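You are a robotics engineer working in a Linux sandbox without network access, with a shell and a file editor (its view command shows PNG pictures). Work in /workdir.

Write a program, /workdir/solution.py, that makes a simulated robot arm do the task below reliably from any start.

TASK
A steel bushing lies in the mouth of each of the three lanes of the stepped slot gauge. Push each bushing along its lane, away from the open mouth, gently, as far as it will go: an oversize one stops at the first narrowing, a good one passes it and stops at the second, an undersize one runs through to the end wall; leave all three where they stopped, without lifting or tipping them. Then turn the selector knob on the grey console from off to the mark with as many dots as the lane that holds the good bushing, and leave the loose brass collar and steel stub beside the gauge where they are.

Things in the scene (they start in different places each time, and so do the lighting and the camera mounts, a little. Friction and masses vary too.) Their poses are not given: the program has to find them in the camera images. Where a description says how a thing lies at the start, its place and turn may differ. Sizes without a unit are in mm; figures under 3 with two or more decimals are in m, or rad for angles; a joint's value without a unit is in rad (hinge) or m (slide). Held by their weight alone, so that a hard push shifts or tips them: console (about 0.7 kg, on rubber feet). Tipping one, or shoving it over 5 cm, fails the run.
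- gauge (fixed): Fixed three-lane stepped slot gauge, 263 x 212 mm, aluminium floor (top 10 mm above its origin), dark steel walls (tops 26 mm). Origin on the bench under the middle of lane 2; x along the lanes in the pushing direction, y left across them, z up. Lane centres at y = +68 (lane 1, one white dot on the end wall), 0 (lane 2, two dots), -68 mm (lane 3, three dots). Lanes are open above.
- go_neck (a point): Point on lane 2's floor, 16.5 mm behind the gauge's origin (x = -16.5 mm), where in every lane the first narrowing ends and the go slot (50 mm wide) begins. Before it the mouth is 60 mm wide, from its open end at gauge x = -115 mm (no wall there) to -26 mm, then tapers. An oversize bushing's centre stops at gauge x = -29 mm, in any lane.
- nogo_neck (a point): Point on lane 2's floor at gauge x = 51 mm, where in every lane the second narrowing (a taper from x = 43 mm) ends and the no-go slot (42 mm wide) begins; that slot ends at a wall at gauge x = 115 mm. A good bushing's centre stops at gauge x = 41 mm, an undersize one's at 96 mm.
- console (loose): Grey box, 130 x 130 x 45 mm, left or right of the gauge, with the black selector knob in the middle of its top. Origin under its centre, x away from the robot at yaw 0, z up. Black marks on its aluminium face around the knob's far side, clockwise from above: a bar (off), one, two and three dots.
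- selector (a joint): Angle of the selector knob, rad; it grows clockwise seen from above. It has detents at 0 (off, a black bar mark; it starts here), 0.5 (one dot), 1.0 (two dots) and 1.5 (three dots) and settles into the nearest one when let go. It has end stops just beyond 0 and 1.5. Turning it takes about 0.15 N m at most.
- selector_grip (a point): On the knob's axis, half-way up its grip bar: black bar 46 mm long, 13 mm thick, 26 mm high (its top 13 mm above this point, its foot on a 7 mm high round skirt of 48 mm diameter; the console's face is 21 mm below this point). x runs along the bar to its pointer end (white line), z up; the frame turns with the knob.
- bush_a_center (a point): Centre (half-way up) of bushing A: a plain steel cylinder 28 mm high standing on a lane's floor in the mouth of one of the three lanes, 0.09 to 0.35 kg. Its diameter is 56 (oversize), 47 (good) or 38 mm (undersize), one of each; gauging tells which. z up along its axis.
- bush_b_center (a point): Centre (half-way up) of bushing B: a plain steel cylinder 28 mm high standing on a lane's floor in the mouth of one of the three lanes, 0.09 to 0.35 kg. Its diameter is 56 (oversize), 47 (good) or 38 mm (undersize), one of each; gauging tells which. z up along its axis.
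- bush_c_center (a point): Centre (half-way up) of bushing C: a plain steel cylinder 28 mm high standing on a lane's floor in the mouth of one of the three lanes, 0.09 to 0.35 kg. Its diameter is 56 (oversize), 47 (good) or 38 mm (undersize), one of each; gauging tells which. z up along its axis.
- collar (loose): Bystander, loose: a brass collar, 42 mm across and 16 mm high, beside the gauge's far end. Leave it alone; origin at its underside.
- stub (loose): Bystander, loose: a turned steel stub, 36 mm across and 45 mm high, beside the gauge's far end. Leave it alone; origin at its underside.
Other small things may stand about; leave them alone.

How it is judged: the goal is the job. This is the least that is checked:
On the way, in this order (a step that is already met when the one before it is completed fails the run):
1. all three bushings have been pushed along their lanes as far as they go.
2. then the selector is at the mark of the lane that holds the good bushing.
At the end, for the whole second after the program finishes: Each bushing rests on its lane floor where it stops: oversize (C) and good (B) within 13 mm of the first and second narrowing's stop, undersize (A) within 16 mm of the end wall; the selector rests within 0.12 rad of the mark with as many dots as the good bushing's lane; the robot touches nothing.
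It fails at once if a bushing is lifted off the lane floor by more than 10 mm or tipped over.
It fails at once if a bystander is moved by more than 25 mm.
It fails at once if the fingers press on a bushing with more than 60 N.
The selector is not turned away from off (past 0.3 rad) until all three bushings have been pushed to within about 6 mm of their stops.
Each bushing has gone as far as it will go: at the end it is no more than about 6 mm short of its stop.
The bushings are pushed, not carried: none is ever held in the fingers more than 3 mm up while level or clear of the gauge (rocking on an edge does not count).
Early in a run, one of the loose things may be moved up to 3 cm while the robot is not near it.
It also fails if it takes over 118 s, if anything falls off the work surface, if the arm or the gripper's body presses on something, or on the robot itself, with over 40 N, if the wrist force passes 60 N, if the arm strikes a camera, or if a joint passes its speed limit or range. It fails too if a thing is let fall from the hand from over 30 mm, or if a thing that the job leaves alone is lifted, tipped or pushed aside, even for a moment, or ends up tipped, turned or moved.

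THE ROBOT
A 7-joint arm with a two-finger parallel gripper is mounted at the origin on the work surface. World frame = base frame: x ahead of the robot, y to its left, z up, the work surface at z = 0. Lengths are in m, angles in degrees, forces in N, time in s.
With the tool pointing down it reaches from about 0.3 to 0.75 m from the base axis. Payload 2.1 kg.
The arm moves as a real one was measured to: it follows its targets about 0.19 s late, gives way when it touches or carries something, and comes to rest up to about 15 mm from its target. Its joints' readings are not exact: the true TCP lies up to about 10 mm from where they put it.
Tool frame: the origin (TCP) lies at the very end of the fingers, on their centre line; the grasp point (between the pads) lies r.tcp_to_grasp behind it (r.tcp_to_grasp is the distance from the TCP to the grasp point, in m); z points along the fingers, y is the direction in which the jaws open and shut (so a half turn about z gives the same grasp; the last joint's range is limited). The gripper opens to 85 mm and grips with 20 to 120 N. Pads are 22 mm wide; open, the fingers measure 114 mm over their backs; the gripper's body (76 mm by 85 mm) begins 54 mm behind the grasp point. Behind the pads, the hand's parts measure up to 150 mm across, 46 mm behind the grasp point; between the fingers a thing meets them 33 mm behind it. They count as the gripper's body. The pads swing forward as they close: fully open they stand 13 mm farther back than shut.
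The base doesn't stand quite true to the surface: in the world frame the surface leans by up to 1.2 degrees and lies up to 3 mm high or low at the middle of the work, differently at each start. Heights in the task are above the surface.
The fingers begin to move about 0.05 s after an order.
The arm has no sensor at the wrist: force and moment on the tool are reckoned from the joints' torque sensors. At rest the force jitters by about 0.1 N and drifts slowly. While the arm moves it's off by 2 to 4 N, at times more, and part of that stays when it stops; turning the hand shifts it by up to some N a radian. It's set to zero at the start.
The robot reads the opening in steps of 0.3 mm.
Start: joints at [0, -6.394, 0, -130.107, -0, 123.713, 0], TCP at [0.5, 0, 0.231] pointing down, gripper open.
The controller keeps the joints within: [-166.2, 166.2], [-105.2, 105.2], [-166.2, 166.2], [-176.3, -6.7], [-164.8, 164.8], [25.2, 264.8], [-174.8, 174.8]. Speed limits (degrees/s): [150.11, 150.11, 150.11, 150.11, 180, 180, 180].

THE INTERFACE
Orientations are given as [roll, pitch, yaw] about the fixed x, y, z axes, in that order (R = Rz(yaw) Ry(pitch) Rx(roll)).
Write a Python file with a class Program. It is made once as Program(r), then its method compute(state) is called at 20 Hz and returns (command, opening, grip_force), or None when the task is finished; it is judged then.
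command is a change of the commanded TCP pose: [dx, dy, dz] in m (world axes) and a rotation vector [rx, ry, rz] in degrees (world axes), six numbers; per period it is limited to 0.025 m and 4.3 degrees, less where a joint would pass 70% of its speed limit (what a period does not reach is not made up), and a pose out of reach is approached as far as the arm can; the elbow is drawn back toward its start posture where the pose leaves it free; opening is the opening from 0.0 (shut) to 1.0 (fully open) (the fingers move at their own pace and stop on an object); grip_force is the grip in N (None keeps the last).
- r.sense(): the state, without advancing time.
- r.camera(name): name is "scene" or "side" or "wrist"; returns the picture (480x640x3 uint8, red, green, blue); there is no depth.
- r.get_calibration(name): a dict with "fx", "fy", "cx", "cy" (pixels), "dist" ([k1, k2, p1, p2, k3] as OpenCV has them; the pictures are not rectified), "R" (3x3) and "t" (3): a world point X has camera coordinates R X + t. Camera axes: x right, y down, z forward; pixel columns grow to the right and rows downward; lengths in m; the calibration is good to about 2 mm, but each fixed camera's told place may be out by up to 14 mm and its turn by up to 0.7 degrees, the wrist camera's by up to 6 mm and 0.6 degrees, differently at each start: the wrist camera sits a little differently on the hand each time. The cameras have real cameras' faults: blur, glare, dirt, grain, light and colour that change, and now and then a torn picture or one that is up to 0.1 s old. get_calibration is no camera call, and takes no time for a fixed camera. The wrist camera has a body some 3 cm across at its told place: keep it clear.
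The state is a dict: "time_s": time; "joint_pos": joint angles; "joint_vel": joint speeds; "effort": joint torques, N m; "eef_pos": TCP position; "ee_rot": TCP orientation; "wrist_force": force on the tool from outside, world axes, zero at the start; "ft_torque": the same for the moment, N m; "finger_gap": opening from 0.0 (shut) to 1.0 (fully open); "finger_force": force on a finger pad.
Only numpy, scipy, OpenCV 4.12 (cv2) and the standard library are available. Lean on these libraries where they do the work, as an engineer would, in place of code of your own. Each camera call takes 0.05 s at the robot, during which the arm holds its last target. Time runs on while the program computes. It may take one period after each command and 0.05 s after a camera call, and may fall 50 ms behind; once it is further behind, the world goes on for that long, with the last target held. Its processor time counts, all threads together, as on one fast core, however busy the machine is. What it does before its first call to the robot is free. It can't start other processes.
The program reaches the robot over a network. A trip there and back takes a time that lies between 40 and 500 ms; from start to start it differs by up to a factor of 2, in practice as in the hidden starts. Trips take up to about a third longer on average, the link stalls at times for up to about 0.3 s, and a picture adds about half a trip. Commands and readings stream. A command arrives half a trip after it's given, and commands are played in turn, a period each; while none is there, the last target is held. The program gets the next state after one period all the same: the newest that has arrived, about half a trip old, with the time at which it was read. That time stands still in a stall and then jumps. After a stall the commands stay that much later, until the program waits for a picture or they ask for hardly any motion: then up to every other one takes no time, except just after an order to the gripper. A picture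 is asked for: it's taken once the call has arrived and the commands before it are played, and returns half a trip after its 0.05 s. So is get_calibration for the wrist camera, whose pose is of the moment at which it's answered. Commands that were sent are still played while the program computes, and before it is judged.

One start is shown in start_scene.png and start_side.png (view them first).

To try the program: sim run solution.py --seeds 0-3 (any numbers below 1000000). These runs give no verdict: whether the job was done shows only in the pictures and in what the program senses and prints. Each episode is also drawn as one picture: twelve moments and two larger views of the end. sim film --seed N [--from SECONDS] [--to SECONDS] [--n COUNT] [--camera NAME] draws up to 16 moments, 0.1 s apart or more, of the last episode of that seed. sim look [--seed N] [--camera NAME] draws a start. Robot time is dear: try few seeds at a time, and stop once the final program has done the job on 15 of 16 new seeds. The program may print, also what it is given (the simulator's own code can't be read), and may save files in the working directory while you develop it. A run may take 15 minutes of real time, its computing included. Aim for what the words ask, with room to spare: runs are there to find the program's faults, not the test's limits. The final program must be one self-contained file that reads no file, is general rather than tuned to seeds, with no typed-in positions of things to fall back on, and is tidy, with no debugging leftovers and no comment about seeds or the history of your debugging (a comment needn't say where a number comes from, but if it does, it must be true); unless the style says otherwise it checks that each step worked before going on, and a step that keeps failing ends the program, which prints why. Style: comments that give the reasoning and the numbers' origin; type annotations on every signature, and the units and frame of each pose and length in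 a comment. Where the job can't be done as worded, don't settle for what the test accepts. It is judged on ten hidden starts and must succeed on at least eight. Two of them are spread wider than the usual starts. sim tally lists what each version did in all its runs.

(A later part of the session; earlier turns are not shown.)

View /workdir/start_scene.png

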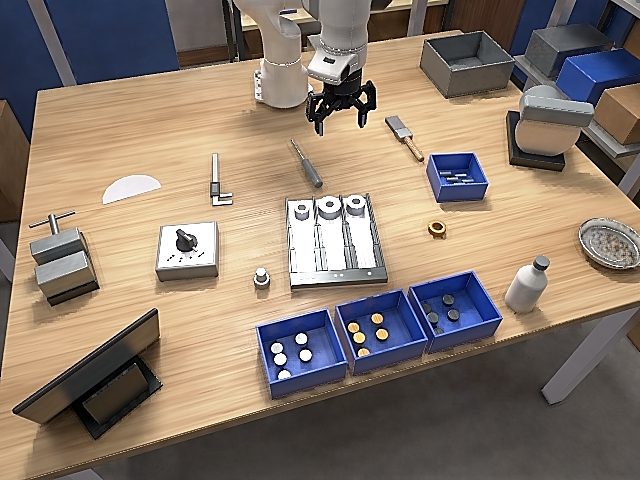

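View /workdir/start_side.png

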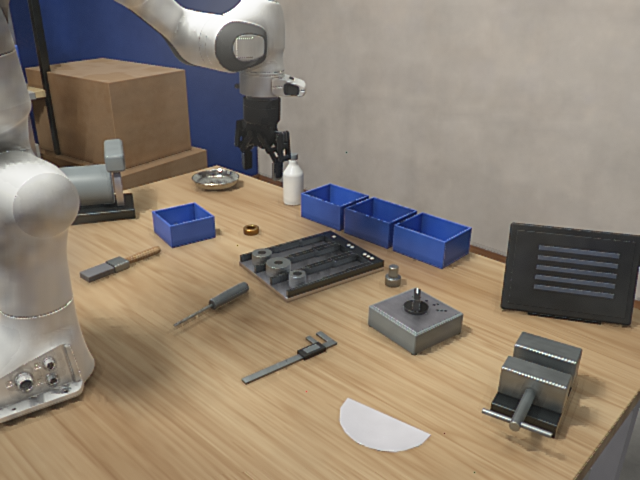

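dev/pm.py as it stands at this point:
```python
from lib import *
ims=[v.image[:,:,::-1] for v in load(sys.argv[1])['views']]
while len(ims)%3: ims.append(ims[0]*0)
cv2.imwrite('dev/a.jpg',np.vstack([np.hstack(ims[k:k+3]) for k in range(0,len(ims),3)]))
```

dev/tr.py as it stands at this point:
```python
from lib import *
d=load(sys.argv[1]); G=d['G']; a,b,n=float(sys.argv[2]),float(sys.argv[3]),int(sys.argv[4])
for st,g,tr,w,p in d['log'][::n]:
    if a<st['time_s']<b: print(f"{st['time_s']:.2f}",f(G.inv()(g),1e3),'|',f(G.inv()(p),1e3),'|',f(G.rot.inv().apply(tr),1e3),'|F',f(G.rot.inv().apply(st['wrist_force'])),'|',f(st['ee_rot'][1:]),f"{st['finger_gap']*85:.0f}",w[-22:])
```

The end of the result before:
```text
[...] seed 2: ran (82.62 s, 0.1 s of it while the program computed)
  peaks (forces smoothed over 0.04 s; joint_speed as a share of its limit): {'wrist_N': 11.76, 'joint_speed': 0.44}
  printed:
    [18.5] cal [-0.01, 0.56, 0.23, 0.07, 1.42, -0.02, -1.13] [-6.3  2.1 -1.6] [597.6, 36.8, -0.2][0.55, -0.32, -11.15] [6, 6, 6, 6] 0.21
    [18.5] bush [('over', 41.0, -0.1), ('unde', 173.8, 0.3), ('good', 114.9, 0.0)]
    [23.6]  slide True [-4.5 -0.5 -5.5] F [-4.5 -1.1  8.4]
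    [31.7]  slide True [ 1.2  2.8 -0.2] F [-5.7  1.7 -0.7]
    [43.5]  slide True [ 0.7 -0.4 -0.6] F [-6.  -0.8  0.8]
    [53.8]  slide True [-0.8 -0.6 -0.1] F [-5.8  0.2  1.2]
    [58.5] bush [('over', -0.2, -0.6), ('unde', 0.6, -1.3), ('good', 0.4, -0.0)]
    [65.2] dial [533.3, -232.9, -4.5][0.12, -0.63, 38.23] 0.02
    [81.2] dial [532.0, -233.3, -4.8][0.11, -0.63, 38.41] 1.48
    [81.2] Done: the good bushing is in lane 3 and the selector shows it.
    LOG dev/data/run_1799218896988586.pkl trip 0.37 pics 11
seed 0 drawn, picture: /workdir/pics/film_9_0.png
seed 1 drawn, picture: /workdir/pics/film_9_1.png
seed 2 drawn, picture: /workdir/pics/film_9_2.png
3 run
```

```bash
cd /workdir; python3 dev/pm.py 1; cp dev/a.jpg dev/b.jpg; python3 dev/pm.py 0; python3 dev/tr.py 1 28 53 6;  python3 dev/tr.py 1 74 90 7
```

View /workdir/dev/b.jpg

View /workdir/pics/film_9_2.png

```text
28.18    17.0    68.0    67.8 |     3.0    49.9   109.2 |     0.0     0.0     0.0 |F     2.4     1.6    -0.6 |    -1.3    13.5 8 loor/hover/settle/rest
28.47    17.0    68.0    67.8 |     6.9    65.4    67.5 |     0.0     0.0     0.0 |F     2.0     0.4     0.9 |    -1.5    13.6 8 loor/hover/settle/rest
28.77    17.0    68.0    67.8 |     9.8    67.2    66.2 |     0.0     0.0     0.0 |F     1.5     0.8    -0.9 |    -1.8    13.8 8 loor/hover/settle/rest
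29.05    17.0    68.0    59.8 |    10.4    68.0    66.7 |     0.0     0.0     0.0 |F     2.3     1.7    -1.3 |    -1.9    13.8 8 uch_floor/_slide/slide
29.38    17.0    68.0    47.8 |    10.5    68.1    66.7 |     0.0     0.0     0.0 |F     2.3     1.9    -1.1 |    -1.9    13.9 8 uch_floor/_slide/slide
29.69    17.0    68.0    35.8 |    11.0    67.7    66.3 |     0.0     0.0     0.0 |F     2.2     2.1    -0.5 |    -2.0    13.9 8 uch_floor/_slide/slide
29.98    17.0    68.0    23.8 |    11.4    67.7    56.8 |     0.8     0.0     0.0 |F     1.8     1.7     0.8 |    -2.0    13.9 8 uch_floor/_slide/slide
30.25    17.0    68.0    13.8 |    11.1    67.5    44.9 |     1.8     0.1     0.0 |F     2.3     3.5     0.6 |    -2.0    13.9 8 uch_floor/_slide/slide
30.59    17.0    68.0     9.3 |    10.8    67.5    31.6 |     2.8     0.2     0.0 |F     3.0     2.8     0.6 |    -2.0    14.0 8 uch_floor/_slide/slide
30.88    17.0    68.0     4.8 |    10.2    67.5    20.1 |     4.0     0.3     0.0 |F     2.5     1.4     1.2 |    -2.0    14.0 8 uch_floor/_slide/slide
31.18    17.0    68.0     0.3 |    10.8    67.5    13.5 |     5.1     0.4     0.0 |F     1.6     1.8     0.8 |    -1.9    14.1 8 uch_floor/_slide/slide
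31.48    17.0    68.0    -4.2 |    12.1    67.7    10.1 |     6.1     0.4     0.0 |F     0.8     0.6     2.2 |    -2.0    14.1 8 uch_floor/_slide/slide
31.77    17.0    68.0    -8.7 |    12.2    67.7    10.0 |     6.6     0.5     0.0 |F    -2.6     0.6     6.4 |    -2.0    14.1 8 uch_floor/_slide/slide
32.08    20.6    68.5    25.1 |    12.2    67.7     9.9 |     0.0     0.0     0.0 |F    -3.3     1.0     9.0 |    -2.0    14.2 8 touch_floor/rise/move
32.37    16.9    68.5    66.5 |    12.2    67.7     9.8 |     0.0     0.0     0.0 |F    -4.4     0.9    11.9 |    -2.0    14.2 8 touch_floor/rise/move
32.68    16.8    68.5    67.8 |    12.9    67.7    10.5 |     0.0     0.0     0.0 |F    -0.4     1.1     1.1 |    -2.1    14.2 8 touch_floor/rise/pause
32.99   -11.3    68.3    67.8 |    22.5    67.7    40.9 |     0.0     0.0     0.0 |F     0.8     1.2    -0.0 |    -3.3    14.2 8 ge_all/push/hover/move
33.29   -79.5    68.0    67.9 |    24.1    68.1    67.6 |     0.0     0.0     0.0 |F     1.4     1.7     1.1 |    -3.8    14.1 8 ge_all/push/hover/move
33.59  -118.0    67.8    68.0 |     5.7    67.4    59.9 |     0.0     0.0     0.0 |F     1.9     2.2     0.0 |    -2.3    14.2 8 ge_all/push/hover/move
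33.89  -118.0    67.8    68.0 |   -53.5    65.8    58.1 |     0.0     0.0     0.0 |F     2.6     1.4    -0.2 |    -1.3    14.5 8 push/hover/settle/rest
34.17  -118.0    67.8    68.0 |  -108.3    64.0    62.1 |     0.0     0.0     0.0 |F     1.7     2.6     0.3 |    -1.3    14.6 8 push/hover/settle/rest
34.48  -118.0    67.8    68.0 |  -118.8    63.5    66.2 |     0.0     0.0     0.0 |F     1.6     0.8     1.0 |    -1.7    14.6 8 push/hover/settle/rest
34.77  -117.7    67.8    64.0 |  -118.7    64.1    66.2 |     0.1     0.4     0.2 |F     1.3     0.8     0.8 |    -1.8    14.7 8 _all/push/_slide/slide
35.08  -116.7    67.8    52.0 |  -118.8    64.4    66.2 |     0.1     0.4     0.2 |F     1.4     0.8     1.0 |    -1.8    14.7 8 _all/push/_slide/slide
35.37  -115.8    67.8    40.1 |  -118.6    64.6    66.2 |     0.1     0.4     0.2 |F     1.1     0.7     1.1 |    -1.9    14.7 8 _all/push/_slide/slide
35.65  -114.9    67.8    28.1 |  -119.3    64.8    61.3 |     0.2     0.7     0.2 |F     1.0     1.4     1.5 |    -2.2    14.8 8 _all/push/_slide/slide
35.98  -114.0    67.8    17.0 |  -119.6    65.3    48.0 |     0.7     1.2     0.2 |F     1.3     1.8     2.9 |    -2.2    14.7 8 _all/push/_slide/slide
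36.29  -114.0    67.8    17.0 |  -119.9    65.8    35.5 |     1.3     1.6     0.3 |F     0.9     3.1     2.2 |    -2.2    14.6 8 _all/push/_slide/slide
36.58  -114.0    67.8    17.0 |  -120.6    66.3    24.1 |     2.3     1.9     0.3 |F     2.5     0.7    -0.1 |    -2.2    14.6 8 _all/push/_slide/slide
36.89  -114.0    67.8    17.0 |  -120.0    67.1    19.1 |     3.4     2.0     0.4 |F     1.1     0.3     1.0 |    -2.0    14.6 8 _all/push/_slide/slide
37.19  -107.0    67.8    17.0 |  -118.5    67.6    19.9 |     3.5     2.1     0.0 |F     1.4     0.2     0.6 |    -2.2    14.7 8 _all/push/_slide/slide
37.48   -96.5    67.8    17.0 |  -117.4    68.0    20.3 |     3.5     2.1    -0.1 |F     1.8     0.4    -0.0 |    -2.3    14.8 8 _all/push/_slide/slide
37.77   -86.0    67.8    17.0 |  -113.4    68.4    20.6 |     3.5     2.1    -0.6 |F     1.1     0.5    -0.0 |    -2.5    14.7 8 _all/push/_slide/slide
38.06   -75.5    67.9    17.0 |  -103.5    68.7    20.4 |     3.5     1.9    -1.3 |F     1.3     2.4     0.0 |    -2.9    14.7 8 _all/push/_slide/slide
38.39   -65.0    67.9    17.0 |   -90.6    69.2    20.0 |     3.5     1.7    -1.8 |F     2.1    -1.2     0.3 |    -3.3    14.6 8 _all/push/_slide/slide
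38.67   -54.5    67.9    17.0 |   -79.8    69.5    19.0 |     3.5     1.4    -2.2 |F     1.8     2.0     1.7 |    -3.7    14.5 8 _all/push/_slide/slide
38.98   -44.0    67.9    17.0 |   -69.2    69.6    18.3 |     3.5     1.2    -2.5 |F     1.6     1.2     1.4 |    -3.7    14.4 8 _all/push/_slide/slide
39.27   -33.5    67.9    17.0 |   -59.0    69.6    17.9 |     3.5     0.9    -2.7 |F     0.4     2.5     0.7 |    -3.7    14.3 8 _all/push/_slide/slide
39.59   -23.0    67.9    17.0 |   -47.8    69.6    17.5 |     3.5     0.6    -2.8 |F     1.0     2.5     1.4 |    -3.7    14.2 8 _all/push/_slide/slide
39.85   -12.5    67.9    17.0 |   -38.8    69.4    17.3 |     3.5     0.3    -2.9 |F    -0.9     2.2    -0.3 |    -3.7    14.1 8 _all/push/_slide/slide
40.13    -2.0    67.9    17.0 |   -28.9    69.3    17.1 |     3.5     0.0    -2.9 |F     0.3     2.1     1.0 |    -3.7    14.0 8 _all/push/_slide/slide
40.49     8.5    67.9    17.0 |   -16.8    69.2    17.0 |     3.5    -0.2    -2.9 |F    -0.1     2.3     0.8 |    -3.7    13.9 8 _all/push/_slide/slide
40.77    19.0    68.0    17.0 |    -7.0    69.1    16.9 |     3.5    -0.4    -2.9 |F     1.0     2.3    -0.2 |    -3.7    13.8 8 _all/push/_slide/slide
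41.09    29.5    68.0    17.0 |     4.1    68.9    16.8 |     3.5    -0.6    -2.9 |F     1.3     1.8     1.0 |    -3.7    13.8 8 _all/push/_slide/slide
41.38    40.0    68.0    17.0 |    14.2    68.8    16.8 |     3.5    -0.7    -2.9 |F    -0.1     2.0     1.8 |    -3.7    13.8 8 _all/push/_slide/slide
41.68    50.5    68.0    17.0 |    24.6    68.7    16.7 |     3.5    -0.9    -2.8 |F    -1.2     2.0     1.7 |    -3.7    13.8 8 _all/push/_slide/slide
41.94    61.0    68.0    17.0 |    33.6    68.6    16.7 |     3.5    -1.0    -2.8 |F     0.9     2.2     0.7 |    -3.7    13.8 8 _all/push/_slide/slide
42.29    68.2    68.0    17.0 |    45.7    68.5    16.7 |     3.5    -1.1    -2.7 |F    -0.2     1.7     1.2 |    -3.7    13.8 8 _all/push/_slide/slide
42.58    72.7    68.0    17.0 |    55.8    68.4    16.6 |     3.5    -1.2    -2.6 |F    -0.0     2.6     0.1 |    -3.7    13.7 8 _all/push/_slide/slide
42.88    77.2    68.0    17.0 |    65.3    68.4    16.5 |     3.5    -1.2    -2.6 |F    -2.0     1.0    -0.7 |    -3.7    13.7 8 _all/push/_slide/slide
43.19    81.7    68.0    17.0 |    66.6    68.2    16.4 |     3.5    -1.3    -2.4 |F    -3.4     2.6     1.5 |    -3.2    13.7 8 _all/push/_slide/slide
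43.48    84.0    66.8    15.2 |    66.7    68.2    16.5 |     0.0     0.0     0.0 |F    -4.4     2.5     2.0 |    -2.7    13.7 8 gauge_all/push/move
43.79    47.7    67.8    20.6 |    66.8    68.2    16.7 |     0.0     0.0     0.0 |F    -5.9     2.2     2.0 |    -2.1    13.7 8 gauge_all/push/move
44.08    38.7    68.0    22.0 |    66.8    68.1    16.8 |     0.0     0.0     0.0 |F    -6.9     1.9     3.2 |    -1.7    13.7 8 gauge_all/push/pause
44.38    38.6    68.1    45.0 |    62.6    68.0    14.5 |     0.0     0.0     0.0 |F     1.9     2.9     0.3 |    -1.9    13.7 8 uge_all/push/rise/move
44.62    38.5    68.3    67.9 |    44.5    67.1    13.5 |     0.0     0.0     0.0 |F     2.9     0.7    -2.6 |    -1.8    13.7 8 ge_all/push/rise/pause
44.97    37.4    67.8    67.9 |    44.4    67.1    27.4 |     0.0     0.0     0.0 |F     1.7     0.6    -0.8 |    -2.8    13.7 8 ge_all/push/hover/move
45.28    -6.4    48.8    67.9 |    47.9    67.3    61.2 |     0.0     0.0     0.0 |F     2.8     2.1     1.6 |    -3.6    13.6 8 ge_all/push/hover/move
45.59   -76.0    18.7    68.0 |    43.4    67.0    63.9 |     0.0     0.0     0.0 |F     3.3     1.2     0.4 |    -3.4    13.6 8 ge_all/push/hover/move
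45.89  -119.8    -0.2    68.0 |     9.4    53.5    58.3 |     0.0     0.0     0.0 |F     1.6     3.8    -0.4 |    -1.7    13.6 8 ge_all/push/hover/move
46.17  -120.9    -0.7    68.0 |   -47.3    24.9    60.0 |     0.0     0.0     0.0 |F     0.8     0.4    -1.1 |    -1.4    13.4 8 push/hover/settle/rest
46.49  -120.9    -0.7    68.0 |  -105.1     1.7    61.6 |     0.0     0.0     0.0 |F     1.1     1.6    -0.2 |    -1.3    13.3 8 push/hover/settle/rest
46.80  -120.9    -0.7    68.0 |  -121.1    -1.2    65.6 |     0.0     0.0     0.0 |F     3.2     1.1     0.4 |    -1.6    13.4 8 push/hover/settle/rest
47.08  -120.9    -0.7    68.0 |  -121.0    -1.2    65.8 |     0.0     0.0     0.0 |F     3.2     1.4     0.2 |    -1.7    13.5 8 _all/push/_slide/slide
47.36  -120.0    -0.7    56.0 |  -121.0    -1.0    65.8 |     0.0     0.0     0.0 |F     2.7     1.2    -0.2 |    -1.6    13.6 8 _all/push/_slide/slide
47.69  -119.1    -0.7    44.1 |  -121.0    -0.5    65.8 |     0.0     0.0     0.0 |F     2.5     0.5     0.4 |    -1.6    13.7 8 _all/push/_slide/slide
47.99  -118.1    -0.7    32.1 |  -121.9    -0.5    63.1 |     0.1    -0.0     0.0 |F     3.1     1.7     1.6 |    -2.0    13.7 8 _all/push/_slide/slide
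48.29  -117.2    -0.7    20.1 |  -122.3    -0.5    52.0 |     0.4    -0.1     0.0 |F     3.1     1.7     2.4 |    -2.1    13.7 8 _all/push/_slide/slide
48.52  -116.9    -0.7    17.0 |  -122.6    -0.6    42.3 |     1.0    -0.1     0.1 |F     2.9     1.1     1.2 |    -2.0    13.7 8 _all/push/_slide/slide
48.89  -116.9    -0.7    17.0 |  -123.2    -0.4    27.4 |     1.8    -0.1     0.1 |F     2.2     1.1     2.1 |    -2.1    13.7 8 _all/push/_slide/slide
49.17  -116.9    -0.7    17.0 |  -123.7    -0.2    19.3 |     2.9    -0.2     0.2 |F     2.0     0.4     2.4 |    -1.9    13.8 8 _all/push/_slide/slide
49.49  -113.4    -0.7    17.0 |  -121.8    -0.1    19.5 |     3.4    -0.3     0.1 |F     1.7     0.1     0.7 |    -2.0    13.8 8 _all/push/_slide/slide
49.79  -102.9    -0.5    17.0 |  -120.7     0.1    20.0 |     3.4    -0.4    -0.2 |F     1.5    -0.4     1.3 |    -2.1    13.8 8 _all/push/_slide/slide
50.08   -92.4    -0.4    17.0 |  -117.9     0.0    20.4 |     3.4    -0.5    -0.5 |F     0.4     0.1     1.6 |    -2.3    13.8 8 _all/push/_slide/slide
50.39   -81.9    -0.2    17.0 |  -107.4    -0.1    20.3 |     3.4    -0.6    -1.1 |F     0.4     1.8     3.4 |    -2.7    13.9 8 _all/push/_slide/slide
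50.70   -71.4    -0.1    17.0 |   -96.8    -0.3    20.1 |     3.4    -0.6    -1.7 |F    -0.4     0.8     3.0 |    -3.1    14.0 8 _all/push/_slide/slide
50.99   -65.0     0.0    17.0 |   -85.7    -0.4    19.6 |     3.4    -0.6    -2.2 |F     0.6     2.2     2.4 |    -3.5    14.1 8 _all/push/_slide/slide
51.27   -60.5     0.1    17.0 |   -75.8    -0.6    18.8 |     3.4    -0.6    -2.6 |F    -0.3     1.7     0.6 |    -3.5    14.2 8 _all/push/_slide/slide
51.58   -56.0     0.2    17.0 |   -68.7    -0.6    18.2 |     3.4    -0.5    -2.8 |F    -2.9     2.2     2.8 |    -3.3    14.3 8 _all/push/_slide/slide
51.89   -51.5     0.3    17.0 |   -68.6    -0.6    18.3 |     3.4    -0.4    -2.9 |F    -4.2     2.6     4.0 |    -2.9    14.3 8 _all/push/_slide/slide
52.18   -61.6    -0.1    16.5 |   -68.5    -0.6    18.4 |     0.0     0.0     0.0 |F    -6.2     2.1     5.3 |    -2.5    14.2 8 gauge_all/push/move
52.48   -95.4    -0.0    21.8 |   -68.3    -0.6    18.5 |     0.0     0.0     0.0 |F    -8.3     2.1     6.5 |    -2.0    14.2 8 gauge_all/push/move
52.77   -96.5     0.0    23.3 |   -68.6    -0.5    18.4 |     0.0     0.0     0.0 |F    -4.2     1.5     6.1 |    -1.8    14.2 8 uge_all/push/rise/move
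74.19   -30.7   270.2   108.8 |   -19.0   274.1   119.9 |     0.0     0.0     0.0 |F     3.0     3.1     1.2 |     0.4    35.8 85 select/turn_knob/move
74.53   -45.4   264.1    94.8 |   -19.0   274.1   119.9 |     0.0     0.0     0.0 |F     2.9     3.1     1.1 |     0.4    35.8 77 /turn_knob/settle/rest
74.91   -45.4   264.1    94.8 |   -32.5   268.1   102.4 |     0.0     0.0     0.0 |F     5.0     4.0     2.3 |     1.1    35.9 50 /turn_knob/settle/rest
75.24   -45.4   264.1    94.8 |   -44.4   262.7    88.0 |     0.0     0.0     0.0 |F     4.7     3.9    -1.1 |     1.4    36.0 50 /turn_knob/settle/rest
75.60   -45.4   264.1    94.8 |   -43.5   263.2    91.0 |     0.0     0.0     0.0 |F     4.8     3.7     1.0 |     1.1    36.1 50 /turn_knob/settle/rest
75.94   -45.4   264.1    94.8 |   -43.8   263.1    90.8 |     0.0     0.0     0.0 |F     4.9     3.8     1.0 |     1.1    36.1 50 /turn_knob/settle/rest
76.29   -45.4   264.1    94.8 |   -43.8   263.0    90.8 |     0.0     0.0     0.0 |F     4.4     3.9     0.5 |     1.1    36.1 50 turn_knob/_slide/slide
76.65   -45.4   264.1    84.3 |   -43.7   262.8    90.7 |     0.0     0.0     0.0 |F     4.8     3.6     0.3 |     1.1    36.1 50 turn_knob/_slide/slide
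76.96   -45.4   264.1    73.8 |   -43.8   262.7    90.6 |     0.0     0.0     0.0 |F     4.9     3.7     0.7 |     1.1    36.1 50 turn_knob/_slide/slide
77.28   -45.4   264.1    63.3 |   -46.0   261.5    87.0 |     0.0     0.3    -0.0 |F     4.4     3.7     0.6 |     1.0    36.1 50 turn_knob/_slide/slide
77.67   -45.4   264.1    62.8 |   -47.8   260.6    77.9 |     0.4     1.0    -0.0 |F     3.2     1.9     2.3 |     0.9    36.2 50 turn_knob/_slide/slide
78.05   -45.4   264.1    62.8 |   -47.9   261.0    66.3 |     0.9     1.7    -0.0 |F     3.1     2.5    -0.2 |     1.0    36.2 50 turn_knob/_slide/slide
78.38   -45.4   264.1    62.8 |   -48.0   261.4    64.5 |     1.4     2.2    -0.0 |F     2.9     1.9     0.1 |     1.0    36.3 50 /turn_knob/settle/rest
78.74   -45.4   264.1    62.8 |   -48.1   261.8    64.5 |     1.4     2.2    -0.0 |F     3.0     2.1     0.1 |     1.0    36.4 50 /turn_knob/settle/rest
79.11   -45.4   264.1    62.8 |   -48.2   262.0    64.5 |     1.6     2.3    -0.1 |F     3.4     2.1    -0.1 |     0.9    36.4 50 elect/turn_knob/settle
79.42   -45.4   264.1    62.8 |   -48.1   261.9    64.6 |     2.2     2.8    -0.5 |F     3.7     2.0    -0.1 |     0.9    36.4 50 elect/turn_knob/settle
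79.80   -45.4   264.1    62.8 |   -48.1   262.0    64.6 |     2.7     3.2    -0.8 |F     3.5     2.1    -0.2 |     0.9    36.4 50 elect/turn_knob/settle
80.13   -45.4   264.1    62.8 |   -48.1   262.1    64.6 |     3.3     3.6    -1.2 |F     3.5     2.1    -0.1 |     0.9    36.4 50 elect/turn_knob/settle
80.50   -45.4   264.1    62.8 |   -48.1   262.2    64.4 |     3.8     4.0    -1.5 |F     3.8     2.3    -0.2 |     0.9    36.4 50 elect/turn_knob/settle
80.83   -45.4   264.1    62.8 |   -48.0   262.3    64.0 |     4.4     4.4    -1.8 |F     3.3     2.5    -0.3 |     0.9    36.4 50 elect/turn_knob/settle
81.17   -45.4   264.1    62.8 |   -48.0   262.4    63.6 |     4.9     4.7    -2.0 |F     3.2     2.3    -0.2 |     0.9    36.5 50 elect/turn_knob/settle
81.54   -45.4   264.1    62.8 |   -47.8   262.6    63.3 |     5.4     5.0    -2.1 |F     3.0     2.5     0.1 |     0.9    36.5 50 elect/turn_knob/settle
81.89   -45.4   264.1    62.8 |   -47.2   262.9    63.1 |     5.8     5.3    -2.1 |F     3.0     3.3     0.1 |     0.9    36.5 50 elect/turn_knob/settle
82.24   -45.4   264.1    62.8 |   -46.6   263.3    63.0 |     6.1     5.5    -2.2 |F     2.6     3.1     0.0 |     0.8    36.5 50 select/turn_knob/pause
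82.58   -45.4   264.1    62.8 |   -46.1   263.6    62.9 |     6.1     5.5    -2.2 |F     2.3     2.8    -0.4 |     0.8    36.5 50 select/turn_knob/pause
82.95   -45.4   264.1    62.8 |   -45.8   263.8    62.8 |     6.1     5.5    -2.2 |F     2.6     3.1    -0.2 |     0.8    36.5 17 select/turn_knob/pause
83.26   -45.4   264.1    62.8 |   -45.8   264.2    62.9 |     6.1     5.5    -2.2 |F     1.8     2.6     1.8 |     0.8    36.4 12 select/turn_knob/pause
83.61   -39.3   269.5    60.7 |   -45.8   264.2    62.9 |     0.0     0.0     0.0 |F     1.6     2.7     1.6 |     0.8    36.4 12 select/turn_knob/move
84.00   -39.3   269.5    60.7 |   -45.8   264.2    62.9 |     0.0     0.0     0.0 |F     1.6     2.6     1.7 |     0.8    36.4 12 select/turn_knob/move
84.33   -39.3   269.5    60.7 |   -45.8   264.2    62.9 |     0.0     0.0     0.0 |F     1.7     2.6     2.7 |     0.8    33.9 12 select/turn_knob/move
84.68   -39.3   269.5    60.7 |   -45.8   264.3    62.9 |     0.0     0.0     0.0 |F     0.5     1.6     2.3 |     0.4    19.0 12 select/turn_knob/move
85.05   -39.3   269.5    60.7 |   -45.9   264.3    62.9 |     0.0     0.0     0.0 |F    -0.4    -1.9     3.1 |    -0.1    -4.0 12 select/turn_knob/move
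85.36   -39.3   269.5    60.7 |   -46.0   264.4    62.9 |     0.0     0.0     0.0 |F    -3.0    -1.1     4.6 |    -0.5   -24.1 12 select/turn_knob/rest
85.75   -39.3   269.5    60.7 |   -46.0   264.4    62.8 |     0.0     0.0     0.0 |F    -6.2    -0.6     2.5 |    -1.0   -43.1 12 select/turn_knob/rest
86.10   -39.3   269.5    60.7 |   -46.0   264.5    62.8 |     0.0     0.0     0.0 |F    -6.3     0.1     2.8 |    -1.1   -48.3 12 select/turn_knob/rest
86.43   -39.3   269.5    60.7 |   -46.0   264.5    62.8 |     0.0     0.0     0.0 |F    -6.6     0.6     2.9 |    -1.1   -48.8 12 select/turn_knob/rest
86.80   -39.3   269.5    60.7 |   -46.0   264.5    62.8 |     0.0     0.0     0.0 |F    -6.8    -0.3     4.2 |    -1.1   -48.9 12 select/turn_knob/pause
87.16   -39.3   269.5    60.7 |   -46.0   264.5    62.7 |     0.0     0.0     0.0 |F    -9.3    -1.9     7.6 |    -0.9   -49.1 12 select/turn_knob/pause
87.51   -39.4   269.7    92.5 |   -47.4   266.9    61.8 |     0.0     0.0     0.0 |F    -5.2     0.7     2.0 |    -0.8   -49.0 50 ct/turn_knob/rise/move
87.84   -39.4   269.8   109.8 |   -47.2   266.6    61.8 |     0.0     0.0     0.0 |F    -5.3     1.3     1.9 |    -0.8   -49.0 50 t/turn_knob/rise/pause
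88.19   -36.8   258.4   116.9 |   -39.5   270.7    78.1 |     0.0     0.0     0.0 |F    -2.8     1.1    -1.6 |    -1.0   -48.9 50 ok_from/look_from/move
88.55   -31.8   237.3   130.0 |   -37.9   272.4   107.4 |     0.0     0.0     0.0 |F    -3.6     0.9     0.2 |    -0.8   -48.9 50 ok_from/look_from/rest
88.90   -31.8   237.3   130.0 |   -35.4   263.2   108.7 |     0.0     0.0     0.0 |F    -4.0     2.3     0.1 |    -1.0   -49.6 85 ok_from/look_from/rest
89.26   -31.8   237.3   130.0 |   -27.0   240.3   124.8 |     0.0     0.0     0.0 |F    -4.8     1.3     1.2 |    -1.1   -50.4 85 ok_from/look_from/rest
```

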